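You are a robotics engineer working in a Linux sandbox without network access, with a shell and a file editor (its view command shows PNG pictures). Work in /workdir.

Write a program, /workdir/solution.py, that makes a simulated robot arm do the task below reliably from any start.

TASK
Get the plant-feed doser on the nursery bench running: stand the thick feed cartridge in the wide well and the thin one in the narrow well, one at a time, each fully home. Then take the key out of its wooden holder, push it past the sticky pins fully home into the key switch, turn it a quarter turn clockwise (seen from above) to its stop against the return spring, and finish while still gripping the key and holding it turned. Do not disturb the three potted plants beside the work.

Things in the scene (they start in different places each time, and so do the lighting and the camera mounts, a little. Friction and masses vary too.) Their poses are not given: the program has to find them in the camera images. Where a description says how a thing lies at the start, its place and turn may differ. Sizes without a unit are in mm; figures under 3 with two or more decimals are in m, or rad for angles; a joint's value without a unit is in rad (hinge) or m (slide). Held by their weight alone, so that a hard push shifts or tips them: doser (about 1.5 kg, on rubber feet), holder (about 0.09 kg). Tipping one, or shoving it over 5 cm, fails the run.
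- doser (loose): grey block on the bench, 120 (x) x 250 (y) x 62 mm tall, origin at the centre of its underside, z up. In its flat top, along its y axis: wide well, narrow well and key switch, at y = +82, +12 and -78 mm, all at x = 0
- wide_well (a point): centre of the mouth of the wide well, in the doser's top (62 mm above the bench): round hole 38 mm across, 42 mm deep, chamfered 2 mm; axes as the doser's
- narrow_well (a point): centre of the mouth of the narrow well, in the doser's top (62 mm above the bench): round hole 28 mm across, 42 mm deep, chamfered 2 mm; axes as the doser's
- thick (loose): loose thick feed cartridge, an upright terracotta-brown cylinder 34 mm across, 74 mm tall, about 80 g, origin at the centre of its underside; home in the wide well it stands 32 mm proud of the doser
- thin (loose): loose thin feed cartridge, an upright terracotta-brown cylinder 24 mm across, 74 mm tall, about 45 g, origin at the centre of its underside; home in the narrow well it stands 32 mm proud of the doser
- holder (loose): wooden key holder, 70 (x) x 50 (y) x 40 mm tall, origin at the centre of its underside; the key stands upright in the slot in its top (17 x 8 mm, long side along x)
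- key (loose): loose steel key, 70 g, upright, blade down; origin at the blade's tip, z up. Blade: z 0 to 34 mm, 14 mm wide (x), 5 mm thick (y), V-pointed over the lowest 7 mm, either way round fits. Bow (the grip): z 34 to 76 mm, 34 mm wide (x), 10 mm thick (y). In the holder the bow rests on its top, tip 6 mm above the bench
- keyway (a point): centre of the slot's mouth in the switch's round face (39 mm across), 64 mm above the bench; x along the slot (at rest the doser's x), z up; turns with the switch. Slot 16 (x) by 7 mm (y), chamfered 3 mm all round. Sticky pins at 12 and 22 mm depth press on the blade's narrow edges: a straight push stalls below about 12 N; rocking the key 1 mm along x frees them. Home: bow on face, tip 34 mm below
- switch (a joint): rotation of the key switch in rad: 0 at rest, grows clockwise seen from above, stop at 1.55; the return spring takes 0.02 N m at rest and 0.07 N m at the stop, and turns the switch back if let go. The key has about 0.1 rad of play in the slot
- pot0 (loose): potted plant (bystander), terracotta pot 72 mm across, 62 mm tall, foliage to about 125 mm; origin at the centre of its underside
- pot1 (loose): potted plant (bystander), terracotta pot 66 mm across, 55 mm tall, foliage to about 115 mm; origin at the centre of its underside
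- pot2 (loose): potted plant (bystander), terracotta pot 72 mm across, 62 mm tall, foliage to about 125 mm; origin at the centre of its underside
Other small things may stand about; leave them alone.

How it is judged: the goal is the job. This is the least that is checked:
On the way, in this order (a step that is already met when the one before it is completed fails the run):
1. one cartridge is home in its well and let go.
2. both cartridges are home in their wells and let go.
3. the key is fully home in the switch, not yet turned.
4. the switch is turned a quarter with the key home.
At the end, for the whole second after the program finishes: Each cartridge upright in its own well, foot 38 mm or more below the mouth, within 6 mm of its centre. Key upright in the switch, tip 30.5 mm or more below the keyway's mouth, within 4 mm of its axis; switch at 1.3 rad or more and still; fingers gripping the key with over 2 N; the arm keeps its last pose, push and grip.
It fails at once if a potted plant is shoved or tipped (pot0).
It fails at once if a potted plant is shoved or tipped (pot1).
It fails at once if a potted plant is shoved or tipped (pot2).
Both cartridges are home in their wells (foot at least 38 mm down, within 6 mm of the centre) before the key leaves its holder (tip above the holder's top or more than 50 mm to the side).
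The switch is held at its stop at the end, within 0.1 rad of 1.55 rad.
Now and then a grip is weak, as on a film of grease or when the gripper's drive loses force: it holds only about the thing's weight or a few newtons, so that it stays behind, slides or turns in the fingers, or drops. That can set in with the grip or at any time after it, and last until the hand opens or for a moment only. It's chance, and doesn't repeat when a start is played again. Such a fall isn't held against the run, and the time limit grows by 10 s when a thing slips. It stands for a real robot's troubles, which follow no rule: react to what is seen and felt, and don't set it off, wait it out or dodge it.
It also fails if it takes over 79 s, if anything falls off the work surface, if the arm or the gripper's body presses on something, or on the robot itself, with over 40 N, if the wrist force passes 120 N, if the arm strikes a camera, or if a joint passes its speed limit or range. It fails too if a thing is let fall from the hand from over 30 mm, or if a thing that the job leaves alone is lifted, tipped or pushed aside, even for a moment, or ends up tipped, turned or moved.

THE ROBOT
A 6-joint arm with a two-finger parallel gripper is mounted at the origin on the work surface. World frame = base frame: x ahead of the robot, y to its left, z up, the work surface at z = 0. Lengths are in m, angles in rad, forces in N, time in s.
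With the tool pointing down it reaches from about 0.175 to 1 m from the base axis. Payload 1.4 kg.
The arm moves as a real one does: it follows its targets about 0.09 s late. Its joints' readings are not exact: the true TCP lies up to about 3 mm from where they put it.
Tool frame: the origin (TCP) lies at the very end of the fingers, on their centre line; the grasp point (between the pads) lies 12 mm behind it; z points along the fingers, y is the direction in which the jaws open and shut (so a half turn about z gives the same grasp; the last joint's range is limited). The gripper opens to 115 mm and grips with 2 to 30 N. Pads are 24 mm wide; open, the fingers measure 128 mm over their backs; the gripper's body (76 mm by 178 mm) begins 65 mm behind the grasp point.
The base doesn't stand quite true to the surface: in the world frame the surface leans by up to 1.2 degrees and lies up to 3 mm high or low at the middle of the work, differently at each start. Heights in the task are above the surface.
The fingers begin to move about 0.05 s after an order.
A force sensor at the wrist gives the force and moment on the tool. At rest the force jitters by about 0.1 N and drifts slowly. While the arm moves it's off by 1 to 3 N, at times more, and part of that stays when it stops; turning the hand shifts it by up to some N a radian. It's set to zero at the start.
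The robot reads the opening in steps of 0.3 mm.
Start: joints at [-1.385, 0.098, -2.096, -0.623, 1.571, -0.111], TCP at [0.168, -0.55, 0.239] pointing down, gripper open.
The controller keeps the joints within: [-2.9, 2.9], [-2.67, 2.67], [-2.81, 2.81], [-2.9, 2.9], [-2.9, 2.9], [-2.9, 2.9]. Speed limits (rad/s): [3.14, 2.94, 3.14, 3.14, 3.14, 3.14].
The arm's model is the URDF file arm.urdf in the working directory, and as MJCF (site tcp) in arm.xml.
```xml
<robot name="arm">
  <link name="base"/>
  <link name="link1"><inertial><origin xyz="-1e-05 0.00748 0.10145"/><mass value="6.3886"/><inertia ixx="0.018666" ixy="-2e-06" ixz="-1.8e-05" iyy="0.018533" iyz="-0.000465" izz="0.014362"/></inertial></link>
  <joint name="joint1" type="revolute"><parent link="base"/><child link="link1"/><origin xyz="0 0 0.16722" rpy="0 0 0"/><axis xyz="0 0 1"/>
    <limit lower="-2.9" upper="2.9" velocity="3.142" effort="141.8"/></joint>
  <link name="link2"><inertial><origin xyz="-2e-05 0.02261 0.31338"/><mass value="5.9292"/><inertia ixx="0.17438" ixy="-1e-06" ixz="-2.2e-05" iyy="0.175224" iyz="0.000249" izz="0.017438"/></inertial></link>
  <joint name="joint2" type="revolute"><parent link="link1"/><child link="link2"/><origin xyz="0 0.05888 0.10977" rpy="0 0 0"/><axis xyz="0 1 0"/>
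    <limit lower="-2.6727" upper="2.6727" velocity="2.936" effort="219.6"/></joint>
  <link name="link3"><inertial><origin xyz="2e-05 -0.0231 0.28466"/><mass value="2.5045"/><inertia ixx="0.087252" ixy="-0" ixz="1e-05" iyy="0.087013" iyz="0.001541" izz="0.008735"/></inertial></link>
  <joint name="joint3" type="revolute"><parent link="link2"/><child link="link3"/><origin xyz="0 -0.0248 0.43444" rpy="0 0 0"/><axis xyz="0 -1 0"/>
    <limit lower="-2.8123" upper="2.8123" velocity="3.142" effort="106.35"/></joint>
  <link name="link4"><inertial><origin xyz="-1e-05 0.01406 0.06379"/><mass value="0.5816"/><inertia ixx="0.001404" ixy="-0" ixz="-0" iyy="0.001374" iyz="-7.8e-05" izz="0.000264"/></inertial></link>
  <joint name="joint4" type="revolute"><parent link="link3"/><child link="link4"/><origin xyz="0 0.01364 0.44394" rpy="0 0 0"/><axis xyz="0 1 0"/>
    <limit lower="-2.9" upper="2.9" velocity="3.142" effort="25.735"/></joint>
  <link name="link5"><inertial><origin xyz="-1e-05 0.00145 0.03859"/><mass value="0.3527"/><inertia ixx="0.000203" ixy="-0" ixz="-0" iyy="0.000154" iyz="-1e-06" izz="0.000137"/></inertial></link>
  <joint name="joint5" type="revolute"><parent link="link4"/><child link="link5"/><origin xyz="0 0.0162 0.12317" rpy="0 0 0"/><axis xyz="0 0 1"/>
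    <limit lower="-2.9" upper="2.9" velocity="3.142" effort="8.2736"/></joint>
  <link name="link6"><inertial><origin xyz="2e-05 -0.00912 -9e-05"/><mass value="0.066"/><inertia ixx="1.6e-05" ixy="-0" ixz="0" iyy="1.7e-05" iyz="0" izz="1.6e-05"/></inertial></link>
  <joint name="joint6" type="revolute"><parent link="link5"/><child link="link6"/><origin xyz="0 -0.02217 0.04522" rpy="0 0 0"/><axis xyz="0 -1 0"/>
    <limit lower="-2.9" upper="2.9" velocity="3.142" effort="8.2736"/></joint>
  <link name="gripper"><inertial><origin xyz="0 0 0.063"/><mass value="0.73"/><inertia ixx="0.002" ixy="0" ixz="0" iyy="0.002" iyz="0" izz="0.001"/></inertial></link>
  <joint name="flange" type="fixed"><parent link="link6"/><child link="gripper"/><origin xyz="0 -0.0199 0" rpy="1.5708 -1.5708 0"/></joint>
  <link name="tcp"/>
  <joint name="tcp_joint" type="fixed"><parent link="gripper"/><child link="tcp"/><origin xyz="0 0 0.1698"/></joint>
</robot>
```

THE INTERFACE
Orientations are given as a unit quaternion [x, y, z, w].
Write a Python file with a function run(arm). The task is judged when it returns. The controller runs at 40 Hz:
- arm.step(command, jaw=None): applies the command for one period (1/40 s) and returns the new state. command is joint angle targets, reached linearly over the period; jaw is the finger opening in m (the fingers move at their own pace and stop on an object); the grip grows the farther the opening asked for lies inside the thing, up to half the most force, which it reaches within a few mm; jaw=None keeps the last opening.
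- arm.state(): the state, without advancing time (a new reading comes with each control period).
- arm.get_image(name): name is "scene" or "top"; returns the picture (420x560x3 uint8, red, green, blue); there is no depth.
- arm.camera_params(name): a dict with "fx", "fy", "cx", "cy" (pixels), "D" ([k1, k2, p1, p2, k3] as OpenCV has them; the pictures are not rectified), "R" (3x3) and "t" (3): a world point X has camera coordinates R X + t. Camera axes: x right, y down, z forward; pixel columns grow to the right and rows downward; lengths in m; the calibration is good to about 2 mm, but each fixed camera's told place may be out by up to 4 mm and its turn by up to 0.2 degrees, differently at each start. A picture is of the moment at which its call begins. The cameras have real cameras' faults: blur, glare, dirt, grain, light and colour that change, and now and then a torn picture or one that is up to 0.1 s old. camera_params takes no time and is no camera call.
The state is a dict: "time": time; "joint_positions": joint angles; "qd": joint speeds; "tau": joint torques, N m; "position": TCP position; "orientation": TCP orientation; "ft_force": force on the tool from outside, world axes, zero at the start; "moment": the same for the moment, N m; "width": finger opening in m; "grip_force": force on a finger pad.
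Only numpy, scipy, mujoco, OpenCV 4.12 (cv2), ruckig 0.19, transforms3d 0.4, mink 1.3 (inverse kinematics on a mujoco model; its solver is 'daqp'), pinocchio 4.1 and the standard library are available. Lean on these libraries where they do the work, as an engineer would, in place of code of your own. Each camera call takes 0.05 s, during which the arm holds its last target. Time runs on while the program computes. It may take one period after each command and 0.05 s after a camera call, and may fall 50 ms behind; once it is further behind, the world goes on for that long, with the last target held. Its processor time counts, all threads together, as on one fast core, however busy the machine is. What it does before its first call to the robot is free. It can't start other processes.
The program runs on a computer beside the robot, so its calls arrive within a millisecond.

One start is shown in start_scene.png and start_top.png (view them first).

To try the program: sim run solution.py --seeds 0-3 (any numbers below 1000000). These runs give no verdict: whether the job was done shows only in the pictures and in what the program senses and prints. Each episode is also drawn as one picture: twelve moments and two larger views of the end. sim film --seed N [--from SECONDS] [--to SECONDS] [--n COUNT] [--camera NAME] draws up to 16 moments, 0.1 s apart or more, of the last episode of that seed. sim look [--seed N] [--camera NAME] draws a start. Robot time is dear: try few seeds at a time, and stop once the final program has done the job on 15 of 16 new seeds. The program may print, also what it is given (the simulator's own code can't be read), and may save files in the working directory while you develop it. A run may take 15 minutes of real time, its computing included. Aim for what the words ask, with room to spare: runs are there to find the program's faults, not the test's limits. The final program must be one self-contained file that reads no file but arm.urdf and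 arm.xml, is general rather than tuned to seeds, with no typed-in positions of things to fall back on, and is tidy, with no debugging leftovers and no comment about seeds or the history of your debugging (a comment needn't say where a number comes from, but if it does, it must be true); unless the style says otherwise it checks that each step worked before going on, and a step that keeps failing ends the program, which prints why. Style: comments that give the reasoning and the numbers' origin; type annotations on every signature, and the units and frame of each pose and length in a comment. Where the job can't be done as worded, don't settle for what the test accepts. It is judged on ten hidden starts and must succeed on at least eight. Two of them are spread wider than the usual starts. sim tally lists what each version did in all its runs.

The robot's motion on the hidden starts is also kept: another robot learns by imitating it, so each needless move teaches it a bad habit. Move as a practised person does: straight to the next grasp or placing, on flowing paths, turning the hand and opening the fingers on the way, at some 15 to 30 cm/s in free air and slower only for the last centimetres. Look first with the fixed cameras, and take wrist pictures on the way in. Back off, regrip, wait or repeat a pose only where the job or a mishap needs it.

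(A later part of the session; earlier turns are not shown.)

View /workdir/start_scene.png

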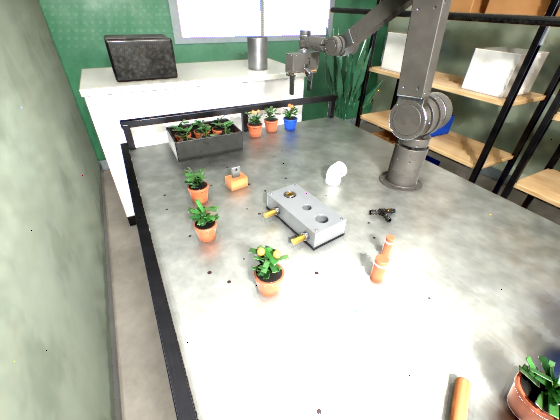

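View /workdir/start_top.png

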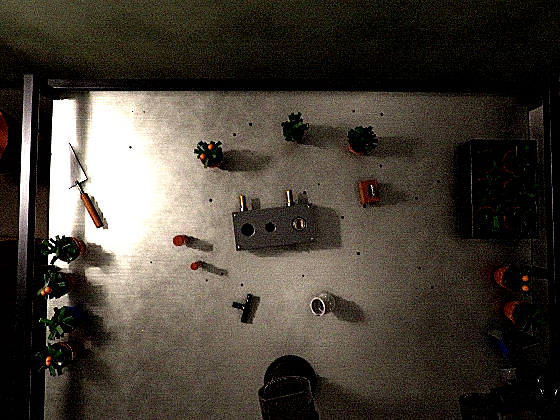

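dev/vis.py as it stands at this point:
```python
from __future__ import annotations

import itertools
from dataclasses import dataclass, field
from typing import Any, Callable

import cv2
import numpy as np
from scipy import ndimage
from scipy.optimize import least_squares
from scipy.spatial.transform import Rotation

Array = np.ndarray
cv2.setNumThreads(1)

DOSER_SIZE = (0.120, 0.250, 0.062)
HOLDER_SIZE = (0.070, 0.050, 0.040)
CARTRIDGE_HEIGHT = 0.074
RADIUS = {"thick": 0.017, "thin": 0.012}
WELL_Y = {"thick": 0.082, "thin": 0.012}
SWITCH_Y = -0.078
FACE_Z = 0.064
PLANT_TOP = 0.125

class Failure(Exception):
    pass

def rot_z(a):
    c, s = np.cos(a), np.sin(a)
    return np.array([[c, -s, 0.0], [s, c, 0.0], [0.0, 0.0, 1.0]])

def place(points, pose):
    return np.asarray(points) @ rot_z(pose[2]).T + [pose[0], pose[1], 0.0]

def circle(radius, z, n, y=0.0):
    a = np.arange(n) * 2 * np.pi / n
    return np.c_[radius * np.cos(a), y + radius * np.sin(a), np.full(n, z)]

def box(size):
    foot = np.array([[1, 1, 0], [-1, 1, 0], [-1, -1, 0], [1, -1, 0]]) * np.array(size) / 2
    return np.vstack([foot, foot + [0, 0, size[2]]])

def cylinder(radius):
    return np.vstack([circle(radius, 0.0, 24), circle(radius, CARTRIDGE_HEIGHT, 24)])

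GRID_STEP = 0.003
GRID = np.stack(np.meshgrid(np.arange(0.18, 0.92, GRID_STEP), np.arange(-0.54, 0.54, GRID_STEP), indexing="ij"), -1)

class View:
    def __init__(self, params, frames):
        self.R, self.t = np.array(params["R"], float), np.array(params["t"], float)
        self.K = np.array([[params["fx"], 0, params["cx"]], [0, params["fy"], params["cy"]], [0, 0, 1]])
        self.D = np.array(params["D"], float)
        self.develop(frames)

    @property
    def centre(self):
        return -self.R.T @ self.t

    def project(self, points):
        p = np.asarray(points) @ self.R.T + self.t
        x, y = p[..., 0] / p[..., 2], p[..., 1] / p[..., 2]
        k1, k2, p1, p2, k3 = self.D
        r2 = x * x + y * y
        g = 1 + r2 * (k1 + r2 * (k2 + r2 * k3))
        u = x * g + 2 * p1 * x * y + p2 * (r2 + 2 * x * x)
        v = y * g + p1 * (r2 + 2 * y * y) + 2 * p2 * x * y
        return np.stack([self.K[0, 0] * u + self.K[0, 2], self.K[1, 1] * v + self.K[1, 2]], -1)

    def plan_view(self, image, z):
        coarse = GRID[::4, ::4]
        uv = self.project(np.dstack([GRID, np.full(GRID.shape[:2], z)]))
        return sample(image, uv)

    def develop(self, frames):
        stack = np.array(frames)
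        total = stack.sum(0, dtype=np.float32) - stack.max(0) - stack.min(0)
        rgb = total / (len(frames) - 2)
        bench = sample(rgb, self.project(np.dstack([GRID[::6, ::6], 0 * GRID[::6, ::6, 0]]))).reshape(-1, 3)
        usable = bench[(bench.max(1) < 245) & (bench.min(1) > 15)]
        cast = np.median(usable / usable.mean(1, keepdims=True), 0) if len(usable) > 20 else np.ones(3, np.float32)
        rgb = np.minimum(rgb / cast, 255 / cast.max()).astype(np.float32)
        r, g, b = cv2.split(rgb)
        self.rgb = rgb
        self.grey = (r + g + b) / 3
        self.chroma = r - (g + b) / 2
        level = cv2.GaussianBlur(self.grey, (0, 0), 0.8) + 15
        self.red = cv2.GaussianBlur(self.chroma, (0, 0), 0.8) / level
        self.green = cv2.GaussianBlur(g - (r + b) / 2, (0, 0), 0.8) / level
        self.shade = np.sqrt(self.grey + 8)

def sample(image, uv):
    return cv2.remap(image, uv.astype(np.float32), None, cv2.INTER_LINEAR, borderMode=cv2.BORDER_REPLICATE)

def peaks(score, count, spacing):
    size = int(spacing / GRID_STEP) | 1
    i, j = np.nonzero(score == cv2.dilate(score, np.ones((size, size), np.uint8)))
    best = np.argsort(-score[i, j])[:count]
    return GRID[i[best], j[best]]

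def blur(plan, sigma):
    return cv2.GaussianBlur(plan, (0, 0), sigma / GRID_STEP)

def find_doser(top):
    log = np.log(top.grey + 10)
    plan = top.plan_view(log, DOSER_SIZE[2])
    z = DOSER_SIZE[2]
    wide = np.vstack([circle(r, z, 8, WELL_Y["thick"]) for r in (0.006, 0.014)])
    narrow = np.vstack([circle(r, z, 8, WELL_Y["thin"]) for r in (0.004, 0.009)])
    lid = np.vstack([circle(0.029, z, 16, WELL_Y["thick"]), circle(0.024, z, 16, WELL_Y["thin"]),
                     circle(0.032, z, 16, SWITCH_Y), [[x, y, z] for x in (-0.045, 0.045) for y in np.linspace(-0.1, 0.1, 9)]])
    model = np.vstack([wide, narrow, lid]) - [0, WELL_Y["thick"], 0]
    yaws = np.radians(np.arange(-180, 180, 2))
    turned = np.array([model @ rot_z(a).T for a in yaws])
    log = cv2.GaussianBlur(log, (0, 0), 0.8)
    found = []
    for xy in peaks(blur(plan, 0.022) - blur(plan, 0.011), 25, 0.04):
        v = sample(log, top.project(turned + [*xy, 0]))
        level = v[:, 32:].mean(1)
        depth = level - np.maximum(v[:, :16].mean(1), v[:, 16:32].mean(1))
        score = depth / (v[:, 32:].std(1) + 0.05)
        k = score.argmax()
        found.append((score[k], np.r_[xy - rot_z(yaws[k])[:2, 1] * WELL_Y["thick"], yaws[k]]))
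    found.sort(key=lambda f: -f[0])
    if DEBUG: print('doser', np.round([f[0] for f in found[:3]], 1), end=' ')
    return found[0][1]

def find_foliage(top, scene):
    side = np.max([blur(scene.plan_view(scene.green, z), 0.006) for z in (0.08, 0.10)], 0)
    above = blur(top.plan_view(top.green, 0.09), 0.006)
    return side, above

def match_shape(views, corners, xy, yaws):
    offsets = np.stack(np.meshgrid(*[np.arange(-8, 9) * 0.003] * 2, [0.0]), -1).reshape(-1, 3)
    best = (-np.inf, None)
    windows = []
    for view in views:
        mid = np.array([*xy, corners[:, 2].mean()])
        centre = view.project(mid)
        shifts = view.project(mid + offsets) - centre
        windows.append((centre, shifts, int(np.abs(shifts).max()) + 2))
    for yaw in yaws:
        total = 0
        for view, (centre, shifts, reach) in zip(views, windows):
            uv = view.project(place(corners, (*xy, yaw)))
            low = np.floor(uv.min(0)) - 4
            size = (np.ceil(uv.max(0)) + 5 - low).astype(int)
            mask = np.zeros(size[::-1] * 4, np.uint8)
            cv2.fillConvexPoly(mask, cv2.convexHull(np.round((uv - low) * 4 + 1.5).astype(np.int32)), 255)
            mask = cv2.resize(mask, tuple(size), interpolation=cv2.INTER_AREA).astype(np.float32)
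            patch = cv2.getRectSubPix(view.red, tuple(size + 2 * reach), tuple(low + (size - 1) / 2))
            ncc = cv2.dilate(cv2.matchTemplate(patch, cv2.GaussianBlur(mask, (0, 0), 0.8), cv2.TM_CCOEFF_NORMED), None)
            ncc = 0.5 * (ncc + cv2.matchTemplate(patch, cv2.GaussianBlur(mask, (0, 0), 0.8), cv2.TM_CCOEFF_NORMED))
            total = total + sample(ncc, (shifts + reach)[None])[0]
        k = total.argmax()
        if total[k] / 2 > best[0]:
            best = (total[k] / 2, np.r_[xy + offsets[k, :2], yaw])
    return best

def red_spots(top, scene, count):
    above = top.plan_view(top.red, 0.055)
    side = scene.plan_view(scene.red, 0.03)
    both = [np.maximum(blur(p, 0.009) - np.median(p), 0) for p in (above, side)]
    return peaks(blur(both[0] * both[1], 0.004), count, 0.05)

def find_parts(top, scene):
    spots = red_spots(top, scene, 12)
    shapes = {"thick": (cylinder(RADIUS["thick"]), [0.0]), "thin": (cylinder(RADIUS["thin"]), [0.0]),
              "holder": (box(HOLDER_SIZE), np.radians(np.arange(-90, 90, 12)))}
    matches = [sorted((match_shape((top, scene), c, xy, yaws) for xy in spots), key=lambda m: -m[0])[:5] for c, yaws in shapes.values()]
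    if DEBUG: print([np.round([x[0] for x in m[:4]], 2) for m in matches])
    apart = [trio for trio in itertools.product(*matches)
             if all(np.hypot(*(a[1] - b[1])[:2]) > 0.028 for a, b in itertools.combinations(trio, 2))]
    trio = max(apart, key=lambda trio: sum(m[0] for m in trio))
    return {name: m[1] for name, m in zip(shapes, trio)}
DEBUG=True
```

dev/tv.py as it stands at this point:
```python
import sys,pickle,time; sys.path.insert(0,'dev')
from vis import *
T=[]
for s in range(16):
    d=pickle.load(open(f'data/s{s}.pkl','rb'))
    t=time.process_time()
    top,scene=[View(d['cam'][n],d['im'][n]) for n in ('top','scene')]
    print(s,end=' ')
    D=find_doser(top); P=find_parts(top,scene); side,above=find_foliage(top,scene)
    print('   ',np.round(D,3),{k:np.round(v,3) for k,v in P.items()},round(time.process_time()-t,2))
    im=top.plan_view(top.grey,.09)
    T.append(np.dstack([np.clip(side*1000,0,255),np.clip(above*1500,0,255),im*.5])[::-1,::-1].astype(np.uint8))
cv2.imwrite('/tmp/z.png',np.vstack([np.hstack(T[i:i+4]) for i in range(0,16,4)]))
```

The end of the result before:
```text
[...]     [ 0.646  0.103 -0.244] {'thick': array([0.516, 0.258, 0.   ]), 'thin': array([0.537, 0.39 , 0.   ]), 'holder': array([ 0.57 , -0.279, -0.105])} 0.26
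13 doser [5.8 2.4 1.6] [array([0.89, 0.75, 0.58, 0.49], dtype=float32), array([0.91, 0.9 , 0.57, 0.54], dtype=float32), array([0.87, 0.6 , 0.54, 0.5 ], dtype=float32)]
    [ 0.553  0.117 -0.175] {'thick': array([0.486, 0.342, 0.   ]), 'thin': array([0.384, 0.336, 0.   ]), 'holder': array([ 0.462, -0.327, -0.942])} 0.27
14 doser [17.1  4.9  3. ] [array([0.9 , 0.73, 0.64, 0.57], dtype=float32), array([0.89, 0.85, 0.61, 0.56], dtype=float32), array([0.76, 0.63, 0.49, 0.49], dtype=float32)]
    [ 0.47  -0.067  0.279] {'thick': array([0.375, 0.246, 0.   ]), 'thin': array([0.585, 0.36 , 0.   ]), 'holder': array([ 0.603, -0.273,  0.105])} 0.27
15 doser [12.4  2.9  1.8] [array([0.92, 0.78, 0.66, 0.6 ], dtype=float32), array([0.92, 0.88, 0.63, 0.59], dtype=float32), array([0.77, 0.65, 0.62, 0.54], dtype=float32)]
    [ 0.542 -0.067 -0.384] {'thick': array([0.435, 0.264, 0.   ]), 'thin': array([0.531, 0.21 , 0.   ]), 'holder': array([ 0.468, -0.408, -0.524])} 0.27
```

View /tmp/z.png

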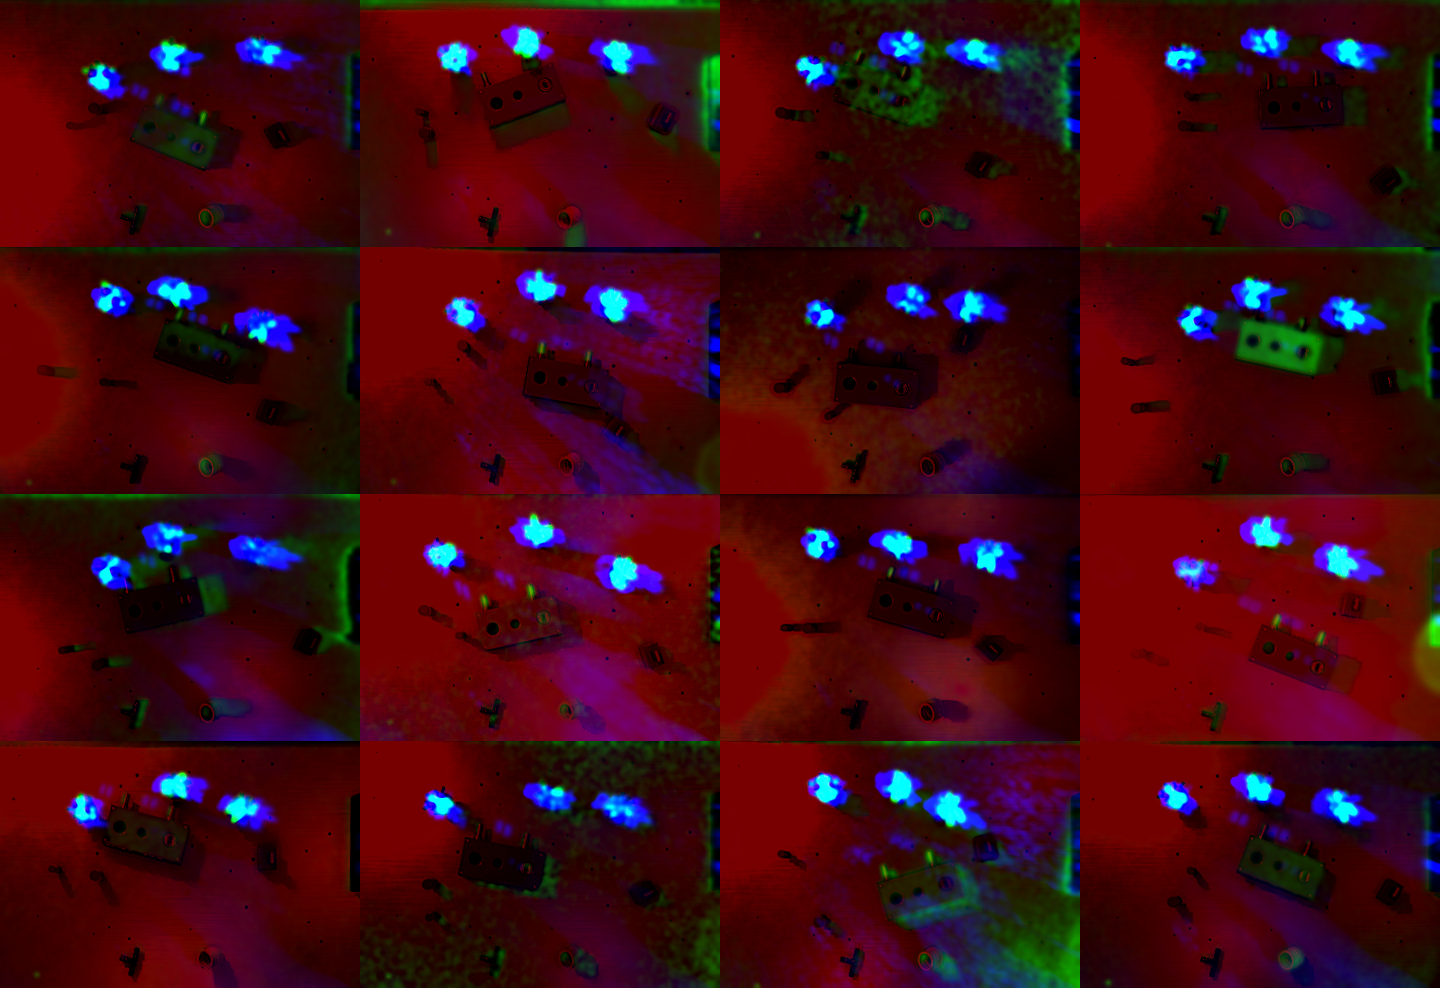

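```bash
cd /workdir; python - <<'E'
s=open('dev/vis.py').read()
a=s.index('def find_doser'); b=s.index('def match_shape')
s=s[:a]+'''def find_doser(top):
    z = DOSER_SIZE[2]
    log = cv2.GaussianBlur(np.log(top.grey + 10), (0, 0), 0.7)
    plan = top.plan_view(log, z)
    wide = np.vstack([circle(r, z, 8, WELL_Y["thick"]) for r in (0.006, 0.014)])
    narrow = np.vstack([circle(r, z, 8, WELL_Y["thin"]) for r in (0.004, 0.009)])
    switch = np.vstack([circle(r, z, 8, SWITCH_Y) for r in (0.002, 0.008, 0.014, 0.021)])
    lid = np.vstack([circle(0.029, z, 16, WELL_Y["thick"]), circle(0.024, z, 16, WELL_Y["thin"]),
                     circle(0.032, z, 16, SWITCH_Y), [[x, y, z] for x in (-0.045, 0.045) for y in np.linspace(-0.1, 0.1, 9)]])
    trend = np.c_[np.ones(len(lid)), lid[:, :2], lid[:, 1] ** 2]
    detrend = np.eye(len(lid)) - trend @ np.linalg.pinv(trend)
    model = np.vstack([wide, narrow, switch, lid]) - [0, WELL_Y["thick"], 0]
    yaws = np.radians(np.arange(-180, 180, 2))
    turned = np.array([model @ rot_z(a).T for a in yaws])
    found = []
    for xy in peaks(blur(plan, 0.022) - blur(plan, 0.011), 25, 0.04):
        v_wide, v_narrow, v_switch, v_lid = np.split(sample(log, top.project(turned + [*xy, 0])), [16, 32, 64], 1)
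        depth = np.minimum(v_lid[:, :16].mean(1) - v_wide.mean(1), v_lid[:, 16:32].mean(1) - v_narrow.mean(1))
        score = np.sqrt(np.maximum(depth, 0) * v_switch.std(1)) / ((v_lid @ detrend).std(1) + 0.03)
        k = score.argmax()
        found.append((score[k], np.r_[xy - rot_z(yaws[k])[:2, 1] * WELL_Y["thick"], yaws[k]]))
    found.sort(key=lambda f: -f[0])
    if DEBUG: print('doser', np.round([f[0] for f in found[:3]], 1), end=' ')
    return found[0][1]

def find_plants(top, scene):
    leaves = blur(scene.plan_view(scene.green, 0.09), 0.015)
    pot = blur(scene.plan_view(scene.red, 0.025), 0.015)
    log = top.plan_view(np.log(top.grey + 10), 0.08)
    crown = blur(log, 0.06) - blur(log, 0.018) + 2 * blur(top.plan_view(top.green, 0.09), 0.018)
    return peaks(np.maximum(leaves, 0) * np.sqrt(np.maximum(pot, 0.02)) * np.maximum(crown, 0.02), 3, 0.12)

'''+s[b:]
s=s.replace('DEBUG=True','''
@dataclass
class Edges:
    name: str
    view: View
    image: Array
    points: Array
    tangents: Array
    polarity: Array

def cut(view, segments, pose):
    points, tangents, owner = [], [], []
    for k, (a, b) in enumerate(segments):
        n = max(1, round(np.linalg.norm(np.subtract(*view.project(place([a, b], pose)))) / 2))
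        points += [a + (b - a) * (i + 0.5) / n for i in range(n)]
        tangents += [(b - a) / np.linalg.norm(b - a)] * n
        owner += [k] * n
    return np.array(points), np.array(tangents), np.array(owner)

def outline_edges(name, view, corners, pose):
    hull = cv2.convexHull(view.project(place(corners, pose)).astype(np.float32), clockwise=False, returnPoints=False)[:, 0]
    points, tangents, _ = cut(view, list(zip(corners[hull], corners[np.roll(hull, -1)])), pose)
    return Edges(name, view, view.chroma, points, tangents, np.ones(len(points)))

def doser_edges(view, pose):
    corners = box(DOSER_SIZE)
    foot, lid = corners[:4], corners[4:]
    eye = (view.centre - [*pose[:2], 0]) @ rot_z(pose[2])
    segments, signs = [], []
    for i in range(4):
        j = (i + 1) % 4
        outward = np.cross(lid[j] - lid[i], [0, 0, 1])
        sight = eye - (lid[i] + lid[j]) / 2
        facing = outward @ sight / np.linalg.norm(outward) / np.linalg.norm(sight)
        if not 0.01 < facing < 0.15:
            segments.append((lid[i], lid[j]))
    for radius, y in ((0.020, WELL_Y["thick"]), (0.015, WELL_Y["thin"])):
        rim = circle(radius, DOSER_SIZE[2], 20, y)
        segments += list(zip(rim, np.roll(rim, -1, 0)))
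    points, tangents, owner = cut(view, segments, pose)
    return Edges("doser", view, view.shade, points, tangents, np.where(owner >= len(segments) - 40, 1.0, 0.0))

def measure(edges, to_world, reach):
    view = edges.view
    uv = view.project(to_world(edges.points))
    along = view.project(to_world(edges.points + 1e-4 * edges.tangents)) - uv
    along /= np.linalg.norm(along, axis=1, keepdims=True)
    normal = np.c_[-along[:, 1], along[:, 0]]
    s = np.arange(-reach - 1, reach + 1.01, 0.125)
    profile = np.mean([sample(edges.image, (uv + k * along)[:, None] + s[:, None] * normal[:, None]) for k in (-1, 0, 1)], 0)
    slope = ndimage.gaussian_filter1d(profile, 4.0, axis=1, order=1)[:, 8:-8]
    s = s[8:-8]
    slope = np.where(edges.polarity[:, None] == 0, np.abs(slope), slope * edges.polarity[:, None])
    ridge = np.zeros_like(slope)
    ridge[:, 1:-1] = np.where((slope[:, 1:-1] >= slope[:, :-2]) & (slope[:, 1:-1] > slope[:, 2:]), slope[:, 1:-1], 0)
    k = (ridge * np.exp(-0.5 * (s / reach) ** 2)).argmax(1)
    strength = np.maximum(ridge[np.arange(len(k)), k], 0)
    weight = np.minimum(strength / (np.percentile(strength, 70) + 1e-6), 1.0)
    return uv + s[k, None] * normal, normal, weight

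def bench_frame(plane, pivot):
    R = Rotation.from_rotvec([plane[1], plane[2], 0]).as_matrix()
    return R, pivot - R @ pivot + [0, 0, plane[0]]

def refine(views, poses):
    names = list(poses)
    shapes = {"thick": cylinder(RADIUS["thick"]), "thin": cylinder(RADIUS["thin"]), "holder": box(HOLDER_SIZE)}
    pivot = np.array([*poses["doser"][:2], 0.0])
    x0 = np.r_[np.zeros(15), np.concatenate([poses[n] for n in names])]
    sigma = np.r_[0.002, 0.009, 0.009, np.tile([0.002] * 3 + [0.0017] * 3, 2), np.concatenate([[0.02, 0.02, 1e-4 if n in RADIUS else 0.3] for n in names])]
    def mapping(x, e):
        R, t = bench_frame(x[:3], pivot)
        c = x[3 + 6 * views.index(e.view):][:6]
        dR = Rotation.from_rotvec(c[3:]).as_matrix()
        pose = x[15 + 3 * names.index(e.name):][:3]
        eye = e.view.centre
        return lambda p: (place(p, pose) @ R.T + t - eye) @ dR.T + eye + c[:3]
    x = x0.copy()
    for reach in (3.5, 3.0, 2.0, 2.0, 1.5, 1.5):
        rows, rhs = [np.diag(1 / sigma)], [(x0 - x) / sigma]
        dbg = []
        for view, (i, name) in itertools.product(views, enumerate(names)):
            pose = x[15 + 3 * i:][:3]
            e = doser_edges(view, pose) if name == "doser" else outline_edges(name, view, shapes[name], pose)
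            seen, normal, weight = measure(e, mapping(x, e), reach)
            def miss(x):
                return ((seen - view.project(mapping(x, e)(e.points))) * normal).sum(1)
            r = miss(x)
            J = np.zeros((len(r), len(x)))
            for k in [0, 1, 2, *(3 + 6 * views.index(view) + np.arange(6)), *(15 + 3 * i + np.arange(3))]:
                J[:, k] = (r - miss(x + 1e-6 * (np.arange(len(x)) == k))) / 1e-6
            w = weight / np.sqrt(1 + (r / (0.4 * reach)) ** 2) / (0.12 * np.sqrt(len(r) / 2))
            if name == "doser": w *= 1.5
            rows.append(J * w[:, None]); rhs.append(r * w)
            dbg.append((view, name, seen, seen - r[:, None] * normal, weight, r))
        x += np.linalg.lstsq(np.vstack(rows), np.concatenate(rhs), rcond=None)[0]
    return x, dbg
DEBUG=True''')
open('dev/vis.py','w').write(s)
E
cat > dev/tv.py <<'E'
import sys,pickle,time; sys.path.insert(0,'dev')
from vis import *
np.set_printoptions(suppress=True,linewidth=200)
T=[]
for s in range(16):
    d=pickle.load(open(f'data/s{s}.pkl','rb'))
    t=time.process_time()
    top,scene=[View(d['cam'][n],d['im'][n]) for n in ('top','scene')]
    print(s,end=' ')
    D=find_doser(top); P=find_parts(top,scene); pl=find_plants(top,scene)
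    x,dbg=refine([top,scene],{'doser':D,**P})
    print('   ',np.round(x[:15]*1e3,1),np.round((x[15:]-np.r_[D,P['thick'],P['thin'],P['holder']])*1e3,0),round(time.process_time()-t,2))
    print('   ',[(round(float(np.average(r,weights=w)),2),round(float(np.sqrt(np.average(r*r,weights=w))),2)) for v,n,a,b,w,r in dbg])
    row=[]
    for v in (top,scene):
      for vv,n,a,b,w,r in dbg:
        if vv is not v: continue
        W,H,f=(110,80,3) if n=='doser' else (30,40,6) if n!='holder' else (40,40,6)
        o=np.round(b.mean(0)-[W/2,H/2]).astype(int)
        im=cv2.resize((255*(v.rgb[o[1]:o[1]+H,o[0]:o[0]+W,::-1]/255)**.7).astype(np.uint8),None,fx=f,fy=f,interpolation=cv2.INTER_CUBIC)
        for p,q,ww in zip(a,b,w):
            cv2.circle(im,tuple(np.round((q-o+.5)*f-.5).astype(int)),1,(255,0,0),-1)
            if ww>.4: cv2.circle(im,tuple(np.round((p-o+.5)*f-.5).astype(int)),0,(0,255,0),-1)
        row.append(im)
    T.append(np.hstack(row))
    im=cv2.resize(top.rgb[...,::-1].astype(np.uint8),None,fx=.7,fy=.7)
    for p in pl: cv2.circle(im,tuple((top.project(np.r_[p,.09])*.7).astype(int)),12,(255,0,255),1)
    T[-1]=(T[-1],im)
for g in range(4): cv2.imwrite(f'/tmp/z{g}.png',np.vstack([t[0] for t in T[4*g:4*g+4]]))
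cv2.imwrite('/tmp/z.png',np.vstack([np.hstack([t[1] for t in T[i:i+4]]) for i in range(0,16,4)]))
E
OMP_NUM_THREADS=1 OPENBLAS_NUM_THREADS=1 python dev/tv.py | sed 's/\[array.*//'
```

View /tmp/z0.png

View /tmp/z.png

```text
0 doser [5.1 1.4 1.4] 
    [-0.2  6.8  4.5  2.9  2.3 -0.   1.7 -2.3  0.1 -3.  -2.5 -0.1 -0.5  1.2 -0.9] [-7. -7. 30. -2. -1. -0. -3. -5.  0. -1. -7.  6.] 0.39
    [(-0.03, 0.26), (0.45, 0.61), (0.31, 0.49), (0.09, 0.42), (-0.33, 0.45), (0.44, 0.5), (0.47, 0.6), (0.1, 0.18)]
1 doser [9.9 3.3 1.7] 
    [-3.3 -2.1  9.6 -0.8  1.6 -2.1  1.1  0.9 -0.1  0.7 -1.7 -1.2  0.1 -0.2  0.9] [ 3. -3.  9. -2. -2.  0. -2. -2.  0. -3. -8. 74.] 0.4
    [(-0.26, 0.41), (0.29, 0.43), (0.35, 0.58), (0.04, 0.36), (-0.15, 0.35), (0.41, 0.57), (0.53, 0.66), (0.19, 0.34)]
2 doser [8.4 1.6 1.5] 
    [-2.3 14.4 -6.4  2.2  0.1 -0.3 -0.1 -2.  -0.1 -2.3 -0.2 -2.   1.5  0.4 -0.9] [ -2.  -1.  19.  -3.  -2.   0.  -2.  -3.   0.  -4.  -8. -48.] 0.39
    [(-0.04, 0.23), (0.24, 0.42), (0.07, 0.42), (0.16, 0.63), (-0.12, 0.28), (0.47, 0.52), (0.27, 0.41), (-0.02, 0.12)]
3 doser [21.2  1.4  1.4] 
    [ -1.8  -0.4 -17.7   0.6  -0.2  -1.   -0.7  -0.2  -1.   -0.6   0.1  -0.8   1.1  -0.7   0.6] [  2.   0.  31.  -2.  -3.  -0.  -3.  -2.   0.  -8.  -8. -66.] 0.39
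    [(-0.08, 0.35), (0.45, 0.64), (0.33, 0.5), (0.23, 0.63), (-0.04, 0.29), (0.2, 0.37), (0.39, 0.46), (0.09, 0.37)]
4 doser [9.9 1.7 1.7] 
    [-1.1 -7.6  6.3  0.5  0.2 -3.  -0.1 -0.1 -2.6 -0.6 -0.3  1.9 -0.9  0.8  2.4] [  -1.   -4.   12.   -1.    2.    0.   -1.   -1.   -0.   -3.   -1. -109.] 0.39
    [(-0.04, 0.4), (0.35, 0.47), (0.28, 0.44), (-0.13, 0.41), (-0.18, 0.34), (0.41, 0.56), (0.42, 0.53), (-0.01, 0.09)]
5 doser [20.5  1.7  1.6] 
    [-1.8  8.3  1.2  0.2  0.8 -1.8  0.3 -0.2 -2.6 -0.2 -0.8 -0.   0.5  0.2  2.8] [  1.  -2.   2.  -1.  -0.   0.  -3.  -1.   0.  -0.  -2. 135.] 0.4
    [(-0.07, 0.39), (0.24, 0.48), (0.24, 0.49), (0.32, 0.49), (-0.15, 0.34), (0.22, 0.29), (0.33, 0.43), (0.13, 0.37)]
6 doser [15.5  1.3  1.3] 
    [-1.7 -2.  16.9 -0.1  0.8 -1.9  0.6  0.2 -0.8 -0.1 -0.8  0.2 -0.5  0.5  1.1] [ -4.  -3. -27.  -1.  -1.   0.  -4.  -0.   0.  -1.  -3.  35.] 0.4
    [(-0.04, 0.25), (0.21, 0.45), (0.31, 0.56), (0.04, 0.41), (-0.17, 0.4), (0.36, 0.4), (0.31, 0.45), (-0.04, 0.16)]
7 doser [9.7 1.9 1.7] 
    [-1.6  8.  -5.2  0.9  0.3 -1.7 -0.4 -0.7  0.1 -0.9 -0.4  0.1  0.9  0.3 -0.4] [ 0. -3. 22. -2. -2. -0. -1. -1. -0. -1. -6. 51.] 0.42
    [(-0.05, 0.33), (0.39, 0.51), (0.21, 0.38), (-0.13, 0.6), (-0.37, 0.52), (0.26, 0.4), (0.29, 0.38), (0.15, 0.25)]
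8 doser [11.7  1.7  1.6] 
    [-0.6 -2.4  6.6 -1.2 -0.9 -1.  -1.3  0.7 -0.4  1.1  0.8  0.4  0.6  0.3  0.6] [   1.   -1.   11.   -1.    1.    0.   -0.    2.   -0.   -3.   -8. -148.] 0.41
    [(0.43, 0.73), (0.4, 0.58), (0.16, 0.28), (0.19, 0.52), (-0.12, 0.4), (0.25, 0.45), (0.28, 0.47), (-0.03, 0.13)]
9 doser [26.6  9.4  1.9] 
    [-1.8 -8.5  9.2  2.3 -0.2 -1.1 -0.4 -1.7 -1.  -2.5  0.1 -0.7  0.3  0.8 -0.2] [-4. -1. 11. -4. -1.  0. -3. -2.  0. -5. -3. 41.] 0.41
    [(-0.13, 0.28), (0.41, 0.57), (0.2, 0.33), (0.28, 0.58), (0.05, 0.28), (0.43, 0.48), (0.41, 0.48), (0.17, 0.29)]
10 doser [19.3  1.6  1.6] 
    [-1.1  2.8  3.5  0.3 -0.5 -1.8 -0.9 -0.4 -1.8 -0.4  0.5  0.7  0.5  0.6  1.5] [ -1.   2. -18.  -1.   0.  -0.  -1.  -2.   0.  -2.  -0. 102.] 0.41
    [(0.06, 0.46), (0.16, 0.26), (0.1, 0.33), (0.09, 0.44), (-0.23, 0.41), (0.31, 0.52), (0.33, 0.52), (0.06, 0.15)]
11 doser [23.9  1.6  1.6] 
    [ -3.1 -14.3  -0.2  -0.3   0.8  -1.4   0.8   0.1  -0.7   0.2  -1.   -1.7   0.2  -0.6   1.1] [ -1.  -3. -25.  -4.  -2.  -0.  -2.  -5.   0.  -2.  -4. 102.] 0.41
    [(-0.13, 0.48), (0.59, 0.74), (0.18, 0.33), (0.02, 0.39), (-0.21, 0.3), (0.35, 0.44), (0.45, 0.48), (-0.01, 0.12)]
12 doser [11.4  2.   1.6] 
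    [ -2.4 -16.4 -10.3   0.8   1.1  -1.3   0.8  -0.7  -0.3  -0.8  -1.3  -1.1  -0.5  -0.1   0.3] [ -1.  -3. -13.  -1.  -3.  -0.  -2.  -3.   0.   1.  -4. 105.] 0.4
    [(-0.04, 0.22), (0.25, 0.39), (0.25, 0.35), (0.1, 0.46), (-0.15, 0.41), (0.43, 0.48), (0.42, 0.46), (0.06, 0.24)]
13 doser [9.6 1.5 1.5] 
    [-1.   2.7  7.4  2.3  1.3  0.4  1.  -2.   0.1 -2.4 -1.5 -1.4  0.2  0.8 -0.8] [  -6.   -3.  -12.   -2.   -4.   -0.   -1.   -2.   -0.   -5.  -10. -122.] 0.41
    [(-0.05, 0.33), (0.13, 0.38), (0.16, 0.41), (0.03, 0.4), (0.05, 0.36), (0.48, 0.54), (0.45, 0.52), (0.1, 0.17)]
14 doser [19.9  2.1  1.7] 
    [ -2.2 -10.   -1.9  -0.2   0.7  -0.7   0.5  -0.3  -0.2   0.2  -0.8  -1.5   0.2  -0.1   0.5] [-1. -4.  8. -1. -2.  0. -3. -3.  0.  3. -4. 97.] 0.42
    [(-0.09, 0.35), (0.29, 0.4), (-0.02, 0.31), (0.12, 0.34), (0.01, 0.33), (0.28, 0.35), (0.28, 0.36), (0.02, 0.41)]
15 doser [20.   1.6  1.5] 
    [-3.4 11.5 -5.   0.6  1.1 -0.5  0.5 -0.7  0.5 -0.6 -1.2 -2.9  1.9 -0.5 -0.4] [ -1.  -2.  19.  -0.  -1.   0.  -1.  -2.  -0.  -3. -12.  69.] 0.4
    [(-0.09, 0.22), (0.23, 0.43), (0.1, 0.31), (0.37, 0.78), (-0.17, 0.3), (0.29, 0.39), (0.32, 0.4), (0.07, 0.27)]
```

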